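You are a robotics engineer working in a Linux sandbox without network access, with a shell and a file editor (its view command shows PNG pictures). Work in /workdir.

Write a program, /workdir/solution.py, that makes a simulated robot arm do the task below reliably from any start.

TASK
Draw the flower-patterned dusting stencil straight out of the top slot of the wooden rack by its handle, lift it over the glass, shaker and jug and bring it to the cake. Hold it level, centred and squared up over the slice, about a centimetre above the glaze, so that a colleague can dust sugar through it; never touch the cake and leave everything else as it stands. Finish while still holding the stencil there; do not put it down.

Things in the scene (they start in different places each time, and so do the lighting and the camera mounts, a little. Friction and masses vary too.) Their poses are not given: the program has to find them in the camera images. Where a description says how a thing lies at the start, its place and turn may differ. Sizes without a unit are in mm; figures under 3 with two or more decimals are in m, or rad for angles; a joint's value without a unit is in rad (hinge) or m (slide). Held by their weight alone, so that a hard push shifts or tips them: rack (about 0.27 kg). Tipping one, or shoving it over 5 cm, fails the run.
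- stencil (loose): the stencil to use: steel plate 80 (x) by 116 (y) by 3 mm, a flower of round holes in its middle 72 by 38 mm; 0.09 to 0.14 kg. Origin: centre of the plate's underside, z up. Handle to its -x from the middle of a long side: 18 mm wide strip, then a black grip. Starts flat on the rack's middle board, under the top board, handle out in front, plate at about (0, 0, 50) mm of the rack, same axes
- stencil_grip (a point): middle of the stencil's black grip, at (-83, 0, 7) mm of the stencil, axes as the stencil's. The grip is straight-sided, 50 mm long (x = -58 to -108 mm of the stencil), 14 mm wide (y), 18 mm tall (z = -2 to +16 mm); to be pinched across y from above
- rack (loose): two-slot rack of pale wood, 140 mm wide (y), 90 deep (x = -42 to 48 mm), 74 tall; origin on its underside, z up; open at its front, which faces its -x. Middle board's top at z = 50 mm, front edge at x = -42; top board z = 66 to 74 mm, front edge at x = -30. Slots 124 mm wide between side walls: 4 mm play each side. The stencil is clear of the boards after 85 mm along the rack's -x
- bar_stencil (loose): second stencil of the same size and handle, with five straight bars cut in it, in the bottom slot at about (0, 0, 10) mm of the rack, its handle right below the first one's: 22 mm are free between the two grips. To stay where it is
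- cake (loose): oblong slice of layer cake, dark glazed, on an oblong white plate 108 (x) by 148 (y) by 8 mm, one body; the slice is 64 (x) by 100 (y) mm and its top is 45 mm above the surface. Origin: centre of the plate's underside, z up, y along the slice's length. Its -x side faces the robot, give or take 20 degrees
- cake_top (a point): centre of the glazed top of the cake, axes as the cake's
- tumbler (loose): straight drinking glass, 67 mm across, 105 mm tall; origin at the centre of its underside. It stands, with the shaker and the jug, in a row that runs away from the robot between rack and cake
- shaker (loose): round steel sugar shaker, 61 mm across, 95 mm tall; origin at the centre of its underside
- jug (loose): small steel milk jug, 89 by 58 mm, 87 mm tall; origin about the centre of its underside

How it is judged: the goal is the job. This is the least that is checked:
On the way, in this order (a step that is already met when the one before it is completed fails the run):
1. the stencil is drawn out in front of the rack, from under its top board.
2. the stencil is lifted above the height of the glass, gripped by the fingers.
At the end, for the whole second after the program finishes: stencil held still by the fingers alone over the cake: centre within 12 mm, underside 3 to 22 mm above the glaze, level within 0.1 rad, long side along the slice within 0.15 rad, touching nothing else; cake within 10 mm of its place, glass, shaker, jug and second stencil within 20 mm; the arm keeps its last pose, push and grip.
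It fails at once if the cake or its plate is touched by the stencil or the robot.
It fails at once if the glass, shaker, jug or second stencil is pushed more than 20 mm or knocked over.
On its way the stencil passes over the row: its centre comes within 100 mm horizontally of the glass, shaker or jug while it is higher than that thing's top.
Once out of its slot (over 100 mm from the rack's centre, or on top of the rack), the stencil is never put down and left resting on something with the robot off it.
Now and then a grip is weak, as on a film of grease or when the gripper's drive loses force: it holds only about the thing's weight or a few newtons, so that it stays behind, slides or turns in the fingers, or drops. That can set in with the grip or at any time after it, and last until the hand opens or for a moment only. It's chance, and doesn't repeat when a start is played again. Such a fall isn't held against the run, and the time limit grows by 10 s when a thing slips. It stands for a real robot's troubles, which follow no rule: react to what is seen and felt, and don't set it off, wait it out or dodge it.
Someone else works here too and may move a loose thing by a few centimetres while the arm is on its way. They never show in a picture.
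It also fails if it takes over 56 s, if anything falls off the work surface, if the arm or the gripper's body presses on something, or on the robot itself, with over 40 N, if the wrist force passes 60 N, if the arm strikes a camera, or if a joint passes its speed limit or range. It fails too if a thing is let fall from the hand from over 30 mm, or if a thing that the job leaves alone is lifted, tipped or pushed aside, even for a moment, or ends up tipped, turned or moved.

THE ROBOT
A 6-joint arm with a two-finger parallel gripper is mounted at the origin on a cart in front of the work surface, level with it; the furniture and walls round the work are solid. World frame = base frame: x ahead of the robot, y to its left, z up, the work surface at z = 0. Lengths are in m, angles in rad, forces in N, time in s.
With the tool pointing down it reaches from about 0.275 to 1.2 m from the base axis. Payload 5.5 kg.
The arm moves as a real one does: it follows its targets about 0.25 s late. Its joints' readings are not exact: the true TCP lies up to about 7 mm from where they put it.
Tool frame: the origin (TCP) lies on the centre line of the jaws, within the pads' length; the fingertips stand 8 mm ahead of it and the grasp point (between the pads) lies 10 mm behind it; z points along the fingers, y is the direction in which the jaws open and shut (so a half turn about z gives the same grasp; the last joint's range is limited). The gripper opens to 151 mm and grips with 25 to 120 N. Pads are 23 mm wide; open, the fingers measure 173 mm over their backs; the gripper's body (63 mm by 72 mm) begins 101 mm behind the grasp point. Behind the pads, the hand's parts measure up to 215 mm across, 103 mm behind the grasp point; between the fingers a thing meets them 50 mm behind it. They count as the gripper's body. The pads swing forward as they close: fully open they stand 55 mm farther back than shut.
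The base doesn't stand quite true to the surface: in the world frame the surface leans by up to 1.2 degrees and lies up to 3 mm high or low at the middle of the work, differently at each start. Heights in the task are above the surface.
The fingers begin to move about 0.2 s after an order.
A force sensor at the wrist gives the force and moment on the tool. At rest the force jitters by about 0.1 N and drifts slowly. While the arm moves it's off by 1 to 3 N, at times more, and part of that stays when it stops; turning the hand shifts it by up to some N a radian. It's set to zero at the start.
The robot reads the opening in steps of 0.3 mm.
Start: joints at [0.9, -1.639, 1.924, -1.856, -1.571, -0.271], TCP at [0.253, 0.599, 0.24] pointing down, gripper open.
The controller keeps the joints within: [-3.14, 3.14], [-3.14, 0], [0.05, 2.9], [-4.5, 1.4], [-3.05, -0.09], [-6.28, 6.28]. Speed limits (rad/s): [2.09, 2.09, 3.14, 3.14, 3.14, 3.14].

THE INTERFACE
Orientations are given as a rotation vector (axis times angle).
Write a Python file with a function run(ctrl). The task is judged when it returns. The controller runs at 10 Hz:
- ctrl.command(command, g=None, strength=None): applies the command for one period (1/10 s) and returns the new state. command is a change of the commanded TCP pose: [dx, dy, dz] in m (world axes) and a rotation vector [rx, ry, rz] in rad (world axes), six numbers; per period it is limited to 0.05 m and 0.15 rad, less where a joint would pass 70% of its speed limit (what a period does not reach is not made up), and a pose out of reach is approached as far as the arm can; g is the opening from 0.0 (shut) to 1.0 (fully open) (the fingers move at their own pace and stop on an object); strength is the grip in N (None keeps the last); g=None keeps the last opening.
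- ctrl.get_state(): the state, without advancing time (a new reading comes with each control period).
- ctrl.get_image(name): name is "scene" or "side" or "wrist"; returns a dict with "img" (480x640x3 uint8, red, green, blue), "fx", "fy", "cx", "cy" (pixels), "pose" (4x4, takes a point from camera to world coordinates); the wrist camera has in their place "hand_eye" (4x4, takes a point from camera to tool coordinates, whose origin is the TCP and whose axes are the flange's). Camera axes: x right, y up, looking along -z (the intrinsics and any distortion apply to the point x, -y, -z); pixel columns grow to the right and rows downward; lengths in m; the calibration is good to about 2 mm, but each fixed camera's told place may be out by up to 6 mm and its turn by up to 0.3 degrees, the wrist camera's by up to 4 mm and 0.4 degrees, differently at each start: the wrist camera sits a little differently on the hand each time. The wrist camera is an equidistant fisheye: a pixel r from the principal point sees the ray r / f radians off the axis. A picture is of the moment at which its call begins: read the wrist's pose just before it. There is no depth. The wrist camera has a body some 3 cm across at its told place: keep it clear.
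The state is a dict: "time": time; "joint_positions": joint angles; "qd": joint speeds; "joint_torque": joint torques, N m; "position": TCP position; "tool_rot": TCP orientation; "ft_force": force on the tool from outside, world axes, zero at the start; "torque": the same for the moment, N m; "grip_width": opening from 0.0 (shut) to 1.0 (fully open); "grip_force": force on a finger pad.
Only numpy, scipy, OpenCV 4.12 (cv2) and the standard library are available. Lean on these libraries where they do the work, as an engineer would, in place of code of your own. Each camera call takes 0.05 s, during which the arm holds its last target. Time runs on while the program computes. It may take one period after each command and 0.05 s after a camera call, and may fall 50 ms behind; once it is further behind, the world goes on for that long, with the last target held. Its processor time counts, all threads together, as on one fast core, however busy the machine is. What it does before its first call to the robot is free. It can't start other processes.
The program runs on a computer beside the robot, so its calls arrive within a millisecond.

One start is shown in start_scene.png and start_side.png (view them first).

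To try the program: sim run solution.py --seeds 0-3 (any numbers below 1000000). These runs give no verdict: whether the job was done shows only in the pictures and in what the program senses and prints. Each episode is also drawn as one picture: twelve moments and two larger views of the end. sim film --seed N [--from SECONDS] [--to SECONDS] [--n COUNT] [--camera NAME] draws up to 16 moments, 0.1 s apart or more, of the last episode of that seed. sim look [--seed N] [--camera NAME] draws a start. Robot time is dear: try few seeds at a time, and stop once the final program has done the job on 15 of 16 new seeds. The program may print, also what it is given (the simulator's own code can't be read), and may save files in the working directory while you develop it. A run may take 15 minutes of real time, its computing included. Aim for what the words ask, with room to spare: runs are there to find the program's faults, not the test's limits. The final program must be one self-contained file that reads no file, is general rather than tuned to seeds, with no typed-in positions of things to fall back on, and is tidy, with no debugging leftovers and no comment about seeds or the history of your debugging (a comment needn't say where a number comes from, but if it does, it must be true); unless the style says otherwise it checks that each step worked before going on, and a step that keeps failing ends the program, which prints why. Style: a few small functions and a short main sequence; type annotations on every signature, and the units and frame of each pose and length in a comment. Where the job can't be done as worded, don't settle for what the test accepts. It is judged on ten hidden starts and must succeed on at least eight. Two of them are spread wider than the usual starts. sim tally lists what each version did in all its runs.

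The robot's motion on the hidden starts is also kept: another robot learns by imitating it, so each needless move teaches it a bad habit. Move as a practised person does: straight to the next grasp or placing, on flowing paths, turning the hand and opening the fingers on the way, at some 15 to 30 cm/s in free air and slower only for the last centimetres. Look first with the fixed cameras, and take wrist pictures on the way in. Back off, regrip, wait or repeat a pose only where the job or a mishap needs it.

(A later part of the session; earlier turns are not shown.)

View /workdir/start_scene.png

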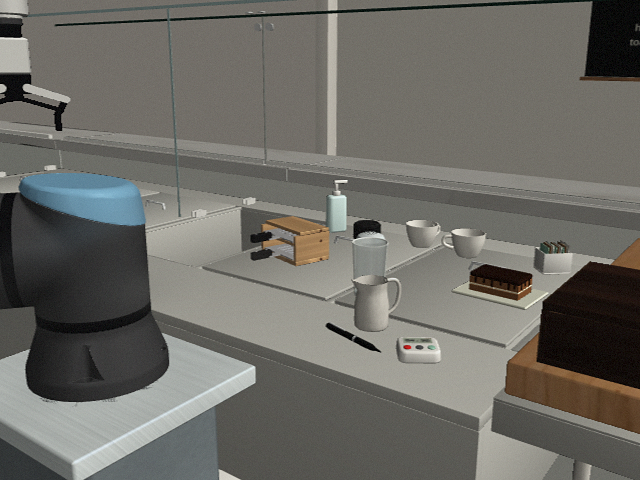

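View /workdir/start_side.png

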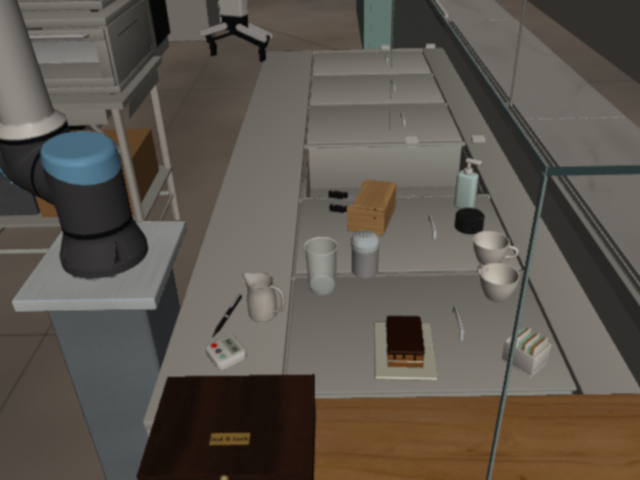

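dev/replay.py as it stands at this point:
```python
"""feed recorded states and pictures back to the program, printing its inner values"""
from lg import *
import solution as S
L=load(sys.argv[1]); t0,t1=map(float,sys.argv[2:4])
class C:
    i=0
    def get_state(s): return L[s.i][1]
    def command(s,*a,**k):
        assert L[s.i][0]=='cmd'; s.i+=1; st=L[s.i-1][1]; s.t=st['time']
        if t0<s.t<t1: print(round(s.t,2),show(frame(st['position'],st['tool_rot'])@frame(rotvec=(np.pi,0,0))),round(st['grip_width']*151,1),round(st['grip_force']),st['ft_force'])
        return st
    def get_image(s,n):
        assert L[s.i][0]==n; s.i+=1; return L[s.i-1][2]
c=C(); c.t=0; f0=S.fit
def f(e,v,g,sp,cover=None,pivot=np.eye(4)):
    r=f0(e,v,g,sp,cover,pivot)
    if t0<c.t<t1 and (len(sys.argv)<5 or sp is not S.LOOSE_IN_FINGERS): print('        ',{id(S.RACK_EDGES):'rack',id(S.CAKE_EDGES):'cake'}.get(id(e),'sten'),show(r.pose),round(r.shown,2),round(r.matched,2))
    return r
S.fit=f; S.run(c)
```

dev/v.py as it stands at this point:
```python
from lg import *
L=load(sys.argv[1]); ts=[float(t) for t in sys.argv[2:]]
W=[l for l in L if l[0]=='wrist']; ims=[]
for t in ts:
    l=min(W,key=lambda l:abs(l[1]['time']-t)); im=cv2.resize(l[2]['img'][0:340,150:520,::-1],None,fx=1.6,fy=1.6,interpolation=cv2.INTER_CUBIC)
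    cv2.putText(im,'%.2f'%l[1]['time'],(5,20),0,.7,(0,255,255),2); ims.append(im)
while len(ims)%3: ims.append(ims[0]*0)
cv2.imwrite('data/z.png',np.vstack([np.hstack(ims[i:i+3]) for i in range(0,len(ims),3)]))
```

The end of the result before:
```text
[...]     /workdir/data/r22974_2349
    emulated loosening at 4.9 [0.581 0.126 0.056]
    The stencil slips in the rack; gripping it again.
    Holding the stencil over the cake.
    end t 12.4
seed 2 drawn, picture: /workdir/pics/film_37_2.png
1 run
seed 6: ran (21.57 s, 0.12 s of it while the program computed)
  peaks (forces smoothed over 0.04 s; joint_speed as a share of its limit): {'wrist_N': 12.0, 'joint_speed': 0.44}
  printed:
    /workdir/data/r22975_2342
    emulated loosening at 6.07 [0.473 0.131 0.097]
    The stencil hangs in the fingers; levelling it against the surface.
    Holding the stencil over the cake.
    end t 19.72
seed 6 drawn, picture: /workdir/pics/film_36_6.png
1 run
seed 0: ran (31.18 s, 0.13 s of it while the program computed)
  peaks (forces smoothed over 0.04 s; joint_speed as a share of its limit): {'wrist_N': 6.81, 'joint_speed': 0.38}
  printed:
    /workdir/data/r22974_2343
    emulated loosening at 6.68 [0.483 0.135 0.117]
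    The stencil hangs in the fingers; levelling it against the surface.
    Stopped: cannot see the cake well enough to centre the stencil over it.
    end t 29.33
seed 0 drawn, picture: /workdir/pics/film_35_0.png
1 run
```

```bash
cd /workdir; cat > dev/t.sh <<'E'
python3 dev/replay.py $1 $2 $3 | cut -c1-110 | awk '/sten /{l=$0;next}/cake /{c=$0;next}/rack /{c=$0;next}{print " |" l " |" c; l="";c=""; printf "%s",$0}' | tr -s ' ' | awk -v k=${4:-1} '/The|Stop/||NR%k==0'; echo
E
sh dev/t.sh data/r22974_2343 6.6 21 2;  sh dev/t.sh data/r22975_2342 6 17 2; sh dev/t.sh data/r22974_2349 4.6 9 1; python3 dev/v.py data/r22974_2343 7.2 7.5 8.5 13.5 14.3 15 17 19 25;  sim film --seed 6 --from 6.2 --to 17 --n 16 --camera scene
```

View /workdir/data/z.png

```text
6.63 [482.9 136.5 110.5 0.3 0. -19.5] 7.5 105 [-0.14 0.33 -1.39] | sten [556.6 110.2 111.2 0.5 0.3 -19.3] 1.0 0.96 | cake [ 635.9 -300. -0.4 -0. 0. 6.5] 0.06 0.01
6.93 [486.4 115.1 140.6 0.2 -0. -15.2] 13.1 17 [-0.24 1.53 0.27] | sten [561.9 94.4 142.6 0.5 0.2 -15. ] 1.0 0.99 |
7.23 [492.7 75.6 153.2 0.1 -0.1 -8.6] 13.7 5 [ 0.48 0.15 -2.53] | sten [567.6 63.9 141.6 0.3 9.5 -8.4] 1.0 0.98 |
The stencil hangs in the fingers; levelling it against the surface. | |
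7.68 [488.5 63.6 169.6 -0.3 -0.4 -8.4] 13.7 5 [ 0.74 0.32 -1.12] | |
7.98 [457.4 41.5 171.3 -2. -2.6 -15.6] 7.5 108 [-0.56 -0.63 -1.23] | |
8.28 [414.9 11.9 171.7 -3.9 -6.1 -26.1] 7.5 108 [ 1.39 -0.19 -1.83] | |
8.58 [376.3 -14.8 171.4 -5.2 -10.1 -37.1] 7.5 108 [ 0.25 -0.78 -2.46] | |
8.88 [350.4 -32.5 170.8 -5.8 -14.3 -48.2] 7.5 108 [-0.54 -0.92 -1.86] | |
9.18 [341.1 -38.8 170.5 -5.5 -18.5 -59.6] 7.5 108 [ 0.07 -1.19 -0.86] | |
9.48 [339.6 -39.8 170.5 -4.3 -22.5 -71.1] 7.5 108 [-0.05 -1.09 -0.88] | |
9.78 [339.6 -39.9 170.7 -2.5 -25.7 -81.2] 7.5 108 [-0.1 -0.96 -1.15] | |
10.08 [339.9 -39.9 170.4 -0.9 -27.7 -88.2] 7.5 108 [ 0.16 -0.16 -0.33] | |
10.38 [340.1 -35.2 160. -0.2 -28.5 -91.1] 7.5 108 [-0.31 -1.33 -1.51] | |
10.68 [340.7 -18.4 155.4 -0. -28.6 -91.6] 7.5 108 [ 0.51 -1.54 0.08] | |
10.98 [341.3 1.2 150.9 -0. -28.6 -91.7] 7.5 108 [ 0.17 -1.46 -1.25] | |
11.28 [341.9 20.9 144.3 -0. -28.6 -91.7] 7.5 108 [-0.96 -1.23 -0.97] | |
11.58 [342.4 39.8 135.4 -0. -28.6 -91.7] 7.5 108 [-0.4 -0.7 -1.19] | |
11.88 [342.9 57. 124.2 -0. -28.6 -91.7] 7.5 108 [-0.32 -1.78 -1.48] | |
12.18 [343.4 71.9 111. -0. -28.6 -91.7] 7.5 108 [ 0.13 -0.98 -0.88] | |
12.48 [343.7 84.7 96.1 -0. -28.6 -91.7] 7.5 108 [-0.26 0.22 -0.69] | |
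12.78 [343.6 94.9 79.4 -0.1 -25.5 -91.7] 7.5 108 [-0.72 -0.14 -0.75] | |
13.08 [343.4 102.4 61.7 -0.2 -19.8 -91.7] 7.5 108 [ 1.05 -0.35 -0.31] | |
13.38 [343.3 107.1 43.2 -0.2 -13.1 -91.7] 7.5 108 [ 0.04 -0.58 -1.38] | |
13.68 [343.3 109.2 27. -0.3 -6.1 -91.7] 7.5 108 [ 0.39 -0.91 -1.38] | |
13.98 [343.9 109.7 22.3 -0.1 -1.5 -91.7] 7.5 107 [-1.2 -0.89 0.76] | |
14.28 [344.7 109.7 22.2 0. -0.2 -91.7] 7.5 107 [-1.68 -0.6 5.39] | |
14.58 [344.2 110. 30.1 -0. -0. -91.7] 7.5 107 [ 0.08 -0.87 -4.01] | sten [341.6 34.2 17.1 0.4 9.5 -91.5] 1.0 0.97 | cake [ 635. -301.7 0. 0. 0. 6.9] 0.0 0.0
14.88 [345.4 109.8 75.3 -0. -0. -91.7] 7.5 107 [-0.57 -2.26 -2.73] | sten [342.7 34. 62.3 0.4 9.5 -91.5] 1.0 0.97 | cake [ 635. -301.7 0. 0. 0. 6.9] 0.0 0.0
15.18 [348.2 104. 120.6 0.1 -0.1 -90.4] 7.5 107 [-0.55 1.21 -1.12] | sten [347.3 28.2 107.7 0.5 9.4 -90.2] 1.0 0.92 | cake [ 635. -301.7 0. 0. 0. 6.9] 0.0 0.0
15.48 [367.5 67.1 146.3 0.7 -0.7 -82.6] 7.5 107 [-1.39 0.13 0.34] | sten [377. -8.3 134.2 1.1 8.8 -82.4] 1.0 0.97 | cake [ 635. -301.7 0. 0. 0. 6.9] 0.0 0.0
15.78 [400.2 4.3 154. 1.4 -1.7 -71.3] 7.5 107 [ 0.78 0.85 -1.39] | sten [424.5 -67.9 143.2 1.8 7.8 -70.9] 1.0 0.97 | cake [ 635. -301.7 0. 0. 0. 6.9] 0.0 0.0
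16.08 [435.2 -64.4 155.2 1.9 -2.9 -59.5] 7.5 107 [ 1.52 -0.5 -1.54] | sten [ 474. -130.2 146.1 2.2 6.6 -59. ] 1.0 0.98 | cake [ 635. -301.7 0. 0. 0. 6.9] 0.0 0.0
16.38 [ 470.4 -133.9 155.5 2.1 -4.2 -47.5] 7.5 107 [-1.44 -1.49 -1.73] | sten [ 522.1 -190.3 148.1 2.4 5.4 -47. ] 1.0 0.91 | cake [ 639.6 -296.9 8.5 0.1 0.1 9.3] 0.36 0.35
16.68 [ 502.8 -198.4 155.5 2. -5.6 -35.6] 7.5 107 [-1.62 0.01 -0.87] | sten [ 565.2 -243. 150. 2.4 3.9 -35.1] 1.0 0.96 | cake [ 639.9 -298.1 1.9 0.2 -0.4 9. ] 0.41 0.41
16.98 [ 528.5 -250. 155.3 1.7 -6.9 -23.6] 7.5 107 [ 0.81 -0.45 -0.89] | sten [ 598.9 -280.8 151.5 2. 2.6 -23.1] 1.0 0.96 | cake [ 639.2 -298.4 2.1 0.3 -0.4 9.2] 0.28 0.28
17.28 [ 546.7 -286.5 155.1 1.1 -8. -11.8] 7.5 107 [ 0.04 -0.29 -1.18] | sten [ 622. -302.4 152.8 1.4 1.8 -11.5] 1.0 0.96 | cake [ 620.7 -302.2 -0.4 0. 0. -6.8] 0.19 0.01
17.58 [ 556.3 -305.6 150.6 0.4 -8.9 -2.2] 7.5 107 [ 0.51 -0.08 -1.56] | sten [ 633.1 -308.9 149.5 0.8 1. -2. ] 1.0 0.95 | cake [ 626.3 -289.5 -0.3 0. 0. -2.4] 0.31 0.12
17.88 [ 558.2 -309.7 132.1 -0.1 -9.6 4.1] 7.5 107 [ 0.75 0.35 -1.56] | sten [ 635. -304.6 132. 0.3 0.4 4.2] 1.0 0.96 | cake [ 678.3 -303.3 0. 0. 0. 6.9] 0.33 0.0
18.18 [ 558.4 -310.1 118.4 -0.4 -9.9 6.4] 7.5 107 [-0.04 -0.66 -2.03] | sten [ 634.9 -302. 118.6 0.1 0.1 6.5] 1.0 0.94 | cake [ 621.4 -331.7 6. 0. 0.2 9.5] 0.46 0.08
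18.48 [ 558.4 -310.2 115.8 -0.4 -10. 6.8] 7.5 107 [ 0.28 -0.74 -1.34] | sten [ 634.9 -301.6 116.2 0. 0.1 6.8] 1.0 0.93 | cake [ 637.8 -299.1 0.1 0. 0. 9.1] 0.18 0.15
18.78 [ 558.4 -310.2 115.5 -0.4 -10. 6.8] 7.5 107 [ 0.25 -0.41 -1.09] | sten [ 634.9 -301.6 115.9 0. 0. 6.9] 1.0 0.93 | cake [ 637.8 -299. 0.1 0. 0. 9.1] 0.18 0.15
19.08 [ 558.4 -310.2 115.4 -0.4 -10. 6.8] 7.5 107 [ 0.25 -0.55 -1.16] | sten [ 634.9 -301.6 115.9 0. 0. 6.9] 1.0 0.94 | cake [ 637.8 -299.1 0.1 0. 0. 9.1] 0.18 0.15
19.38 [ 558.4 -310.1 115.4 -0.5 -10. 6.8] 7.5 107 [ 0.24 -0.48 -1.13] | sten [ 634.9 -301.5 115.9 0. -0. 6.9] 1.0 0.95 | cake [ 637.8 -299. 0.1 0. 0. 9.1] 0.18 0.15
19.68 [ 558.4 -310.2 115.4 -0.5 -10. 6.8] 7.5 107 [ 0.4 -0.44 -1.17] | sten [ 634.9 -301.6 115.8 0. 0. 6.9] 1.0 0.95 | cake [ 637.9 -299. 0.1 0. 0. 9.1] 0.18 0.15
19.98 [ 558.4 -310.2 115.4 -0.5 -10. 6.8] 7.5 107 [ 0.32 -0.53 -1.12] | sten [ 634.9 -301.6 115.8 0. 0. 6.9] 1.0 0.93 | cake [ 637.8 -299. 0.1 0. 0. 9.1] 0.18 0.15
20.28 [ 558.4 -310.2 115.4 -0.5 -10. 6.8] 7.5 107 [ 0.29 -0.48 -1.02] | sten [ 634.9 -301.6 115.9 0. 0. 6.9] 1.0 0.94 | cake [ 637.8 -299. 0.1 0. 0. 9.1] 0.18 0.15
20.58 [ 558.4 -310.2 115.4 -0.5 -10. 6.8] 7.5 107 [ 0.46 -0.36 -1.08] | sten [ 634.9 -301.6 115.9 0. 0. 6.9] 1.0 0.95 | cake [ 637.8 -299. 0.1 0. 0. 9.1] 0.18 0.15
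20.88 [ 558.4 -310.2 115.4 -0.5 -10. 6.8] 7.5 107 [ 0.46 -0.49 -1.04]

6.02 [473.6 131. 90.2 0.1 0.3 -5.1] 7.0 113 [-0.98 -0.91 -1.74] | sten [551.6 123.6 91. 0.2 0.4 -5. ] 1.0 0.96 | cake [ 611.7 -350. 0. 0. 0. -11.5] 0.0 0.0
6.32 [473.7 124.6 127.7 0.1 0.2 -6.4] 13.1 27 [-0.22 1.86 -0.98] | sten [551.6 115.6 129.7 0.1 0.3 -6.1] 1.0 0.98 |
6.62 [476.5 101.2 149.1 -0. 0.1 -9.4] 14.0 4 [ 0.11 -1.75 -2.02] | sten [554.1 87.9 144.7 0. 5. -9.3] 1.0 0.98 |
The stencil hangs in the fingers; levelling it against the surface. | |
7.07 [470.7 98.2 162.3 -0.4 -0.3 -11.2] 14.0 4 [ 0.94 -0.35 -0.56] | |
7.37 [434.6 110.2 163.4 -2.1 -2.5 -18.4] 14.0 4 [ 0.47 -0.88 0.18] | |
7.67 [389.4 125. 163.3 -4.1 -6.1 -28.9] 14.0 4 [ 0.72 0.03 -1.1 ] | |
7.97 [356.3 135.3 162.8 -5.4 -10.3 -39.8] 14.0 4 [-0.87 -1.51 -0.65] | |
8.27 [342.2 139.2 162.8 -5.8 -14.7 -51. ] 14.0 4 [ 0.05 -0.34 -1.92] | |
8.57 [339.8 139.8 162.9 -5.3 -19. -62.3] 14.0 4 [-0.32 0.2 -0.6 ] | |
8.87 [339.7 139.9 163. -3.9 -23.1 -73.7] 14.0 4 [-0.18 -1.18 -0.33] | |
9.17 [339.8 140. 163. -2.1 -26.2 -83.1] 14.0 4 [-0.76 -0.84 -0.49] | |
9.47 [339.9 140.3 161.4 -0.6 -28. -89.3] 14.0 4 [-0.29 -1.38 -1.04] | |
9.77 [340.4 152.4 158.8 -0.1 -28.5 -91.3] 14.0 4 [-0.38 -1.47 -0.84] | |
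10.07 [341. 171.2 155.7 -0. -28.6 -91.6] 14.0 4 [-0.86 -0.29 0.05] | |
10.37 [341.6 191. 150.4 -0. -28.6 -91.7] 14.0 4 [-1.29 -0.66 -1.35] | |
10.67 [342.1 210.4 142.6 -0. -28.6 -91.7] 14.0 4 [-0.67 -1.59 -1.08] | |
10.97 [342.6 228.6 132.5 -0. -28.6 -91.7] 14.0 4 [-0.79 -1.39 -0.64] | |
11.27 [343.1 244.7 120.3 -0. -28.6 -91.7] 14.0 4 [-0.38 -1.31 -0.59] | |
11.57 [343.5 258.6 106.1 -0. -28.6 -91.7] 14.0 4 [-0.49 -0.95 -0.58] | |
11.87 [343.7 270.1 90.3 -0. -27.5 -91.7] 14.0 4 [ 0.46 -0.28 -0.78] | |
12.17 [343.8 278.9 73. -0.1 -22.9 -91.7] 14.0 4 [-0.09 -0.01 -0.44] | |
12.47 [343.8 285.1 54.9 -0.1 -16.6 -91.7] 14.0 4 [ 0.33 0.01 -0.81] | |
12.77 [343.8 288.4 36.3 -0.2 -9.6 -91.7] 14.0 4 [-0.53 -1.17 -0.96] | |
13.07 [343.8 289.4 25.9 -0.2 -3.3 -91.7] 14.0 4 [ 0.46 -1.66 -1.91] | |
13.37 [344.2 289.8 24.3 -0. -0.6 -91.7] 14.0 4 [-0.36 -1.2 -1.02] | |
13.67 [344.3 289.9 24.2 -0. -0.1 -91.7] 20.1 0 [-0.18 -1. 0.08] | |
13.97 [344.3 289.8 24.3 -0. 0. -91.7] 39.9 0 [-0.32 -0.56 -0.25] | sten [341.4 209. 10.9 -0.6 1.6 -91.7] 1.0 0.98 |
14.27 [343.9 287.4 24.9 -0.4 1.2 -91.7] 39.9 0 [-0.28 -0.84 -0.07] | sten [341.4 208.8 11. -0.3 1.8 -91.8] 1.0 0.98 |
14.57 [343.8 286.6 25.3 -0.4 1.6 -91.7] 33.5 0 [-0.27 -0.43 -0.03] | |
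14.87 [344.3 286.6 26.9 -0.3 1.7 -91.7] 5.9 88 [ 0.66 -0.63 3.19] | |
15.17 [343.6 286.5 34.9 -0.4 1.7 -91.7] 5.9 88 [-0.42 -0.16 -2.75] | sten [340.8 208.7 19. -0.4 2. -91.6] 1.0 0.99 | cake [ 611.7 -350. 0. 0. 0. -11.5] 0.0 0.0
15.47 [344.6 286.8 79.8 -0.4 1.7 -91.7] 5.9 88 [-1.18 -0.5 -2.02] | sten [341.9 209. 63.9 -0.4 1.8 -91.5] 1.0 0.98 | cake [ 611.7 -350. 0. 0. 0. -11.5] 0.0 0.0
15.77 [346.5 280.4 123.4 -0.3 1.7 -90.4] 5.9 88 [-0.75 -0.63 -1.67] | sten [345.5 202.6 107.4 -0.3 1.8 -90.2] 1.0 0.98 | cake [ 611.7 -350. 0. 0. 0. -11.5] 0.0 0.0
16.07 [359.3 240. 147.4 -0.2 1.5 -82.6] 5.9 88 [-2.29 1.91 -0.17] | sten [368.9 162.7 131.7 -0.2 1.6 -82.5] 1.0 0.97 | cake [ 611.7 -350. 0. 0. 0. -11.5] 0.0 0.0
16.37 [380.9 172.1 154. -0. 1.3 -71.2] 5.9 88 [-0.11 -0.26 -1.39] | sten [405.6 98.2 138.6 -0. 1.4 -71. ] 1.0 0.98 | cake [ 611.7 -350. 0. 0. 0. -11.5] 0.0 0.0
16.67 [403.7 98.7 154.8 0.1 1. -59.3] 5.9 88 [ 1.38 -0.83 -0.87] | sten [443.2 31.5 139.7 0.1 1.2 -59.1] 1.0 0.97 | cake [ 611.7 -350. 0. 0. 0. -11.5] 0.0 0.0
16.97 [426.6 24.5 155. 0.2 0.7 -47.2] 5.9 88 [-0.51 -1.46 0. ] | sten [479.3 -33.1 140.3 0.1 0.9 -47. ] 1.0 0.98 | cake [ 611.7 -350. 0. 0. 0. -11.5] 0.0 0.0

 | |
4.7 [583.1 125.2 55.9 0.3 -0.1 -16.7] 8.1 103 [ 0.83 -0.37 2.34] | sten [658. 102.3 58.7 0.2 -0.8 -16.7] 0.3 0.28 |
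4.85 [582.5 125.3 56.1 0.3 -0.1 -16.7] 8.1 104 [ 1.43 -0.21 -0.14] | sten [657.6 102.3 59.3 0.2 -1. -16.6] 0.3 0.29 |
5.0 [576.7 127. 57.7 0.2 -0. -16.7] 8.1 104 [ 0.22 -0.53 -2.57] | sten [651.3 104. 59.1 0.1 0. -16.7] 0.33 0.3 |
5.15 [566.7 130. 59.2 0.2 -0. -16.7] 14.5 0 [-0.25 -0.61 -0.64] | sten [641.2 107. 61.1 0.1 -0.1 -16.7] 0.36 0.34 |
The stencil slips in the rack; gripping it again. | |
5.3 [555.8 133.3 59.8 0.1 -0.1 -16.7] 20.1 0 [-1.6 0.53 -0.39] | sten [631.1 110. 56.5 0.1 3.4 -16.7] 0.46 0.07 |
5.45 [554.9 133.5 57.8 0.1 -0.1 -16.7] 20.1 0 [-1.36 -0.03 -0.04] | sten [628.3 110.8 56.5 0.1 2. -16.7] 0.48 0.1 |
5.6 [562.4 131.2 56. 0.1 -0. -16.7] 13.7 5 [-1.97 1.72 0.83] | sten [639.7 107.4 56.9 0.1 0.4 -16.7] 0.37 0.35 |
5.75 [572.5 128.4 55.9 0.2 -0.1 -16.7] 7.8 105 [-3.18 0.14 13.08] | sten [650. 104.7 57.3 0.1 -0.5 -16.7] 0.33 0.3 |
5.9 [578. 126.8 55.8 0.2 -0.2 -16.7] 7.8 106 [-5.03 0.61 17.74] | sten [655.5 103. 58.1 0.1 -1.4 -16.7] 0.32 0.29 |
6.05 [580.1 126.2 55.8 0.2 -0.2 -16.7] 7.8 106 [-5.27 1.19 18.1 ] | sten [657.8 102.3 59.4 0.1 -2.4 -16.7] 0.3 0.28 |
6.2 [580.9 126. 55.8 0.2 -0.2 -16.7] 7.8 106 [-4.71 1.26 18.07] | |
6.35 [581.1 125.9 55.7 0.2 -0.2 -16.7] 14.2 3 [1.64 0.52 3.16] | |
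6.5 [580. 125.9 54.6 0.1 -0.1 -16.7] 38.0 0 [-0.44 -0.28 -0.11] | sten [665.7 101.4 56.6 0.1 -0. -16.8] 0.14 0.04 |
6.65 [580.1 125.9 54.6 0.1 -0. -16.7] 39.9 0 [-0.6 -0.21 -0.32] | sten [658.3 102. 56.7 0.2 -0. -16.8] 0.3 0.28 | rack [657.7 102.6 6.5 0.2 -0. -16.7] 1.0 0.96
6.8 [581.5 125.3 54.6 0.1 -0. -16.7] 39.9 0 [ 0.61 -0.01 -0.26] | sten [658.3 102.2 56.7 0.3 -0.1 -16.6] 0.3 0.28 | rack [657.7 102.6 6.5 0.3 -0.1 -16.7] 1.0 0.95
6.95 [582.7 124.8 54.6 0.2 -0. -16.7] 39.9 0 [ 0.04 -0.1 -0.09] | sten [658.4 102.1 57.3 0.2 -0.4 -16.6] 0.3 0.28 | rack [657.7 102.6 6.5 0.2 -0.1 -16.7] 1.0 0.95
7.1 [583.3 124.6 54.6 0.2 -0. -16.7] 39.9 0 [-0.28 -0.22 0.11] | |
7.25 [583.5 124.5 54.7 0.2 -0. -16.6] 33.5 0 [-0.48 -0.21 -0.11] | |
7.4 [583.6 124.5 55.3 0.3 -0.1 -16.6] 10.9 59 [-2.56 0.13 7.05] | |
7.55 [583.9 124.5 56.1 0.3 -0.1 -16.6] 8.1 103 [ 0.36 -0.14 1.69] | sten [659.2 101.6 59.5 0.3 -1.2 -16.6] 0.3 0.28 |
7.7 [583.3 124.6 56.2 0.3 -0.1 -16.6] 8.1 104 [ 0.76 -0.24 -0.53] | sten [658.5 101.5 59.8 0.3 -1.5 -16.7] 0.3 0.28 |
7.85 [577.5 126.3 57.8 0.2 -0. -16.7] 8.1 104 [-0.31 -1.21 -1.31] | sten [652.5 103.2 59.5 0.3 -0.4 -16.7] 0.33 0.3 |
8.0 [567.6 129.3 59.3 0.2 -0.1 -16.7] 8.1 104 [ 0.37 -0.43 -0.17] | sten [642.4 106.3 60. 0.3 0.1 -16.7] 0.35 0.33 |
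8.15 [555.7 132.9 60. 0.2 -0.1 -16.7] 8.1 104 [ 0.31 -1.23 -0.56] | sten [630.5 109.9 60.8 0.3 -0.1 -16.8] 0.47 0.45 |
8.3 [543.1 136.8 60.2 0.2 -0.1 -16.7] 8.1 104 [-0.04 0.24 -1.06] | sten [617.8 113.7 61. 0.3 -0.1 -16.7] 0.68 0.61 |
8.45 [530.3 140.6 60.3 0.2 -0.1 -16.7] 8.1 104 [ 1.49 -1.39 -1.51] | sten [605.1 117.6 61.2 0.3 -0.1 -16.8] 0.8 0.74 |
8.6 [517.5 144.5 60.4 0.2 -0.1 -16.7] 8.1 104 [ 0.91 -0.5 -2.05] | sten [592.3 121.5 61.4 0.3 -0.2 -16.7] 0.84 0.82 |
8.75 [504.9 148.3 60.3 0.2 -0.1 -16.7] 8.1 104 [ 0.76 -0.32 -2.11] | |
8.9 [495.1 151.2 60.7 0.2 -0. -16.7] 8.1 104 [-0.14 0.21 -1.93] | sten [570. 128.2 61.8 0.3 -0.2 -16.7] 1.0 0.82 | cake [ 623.3 -273.3 0. 0. 0. -18.3] 0.0 0.0
Holding the stencil over the cake.

picture: /workdir/pics/part_2_6.png
```

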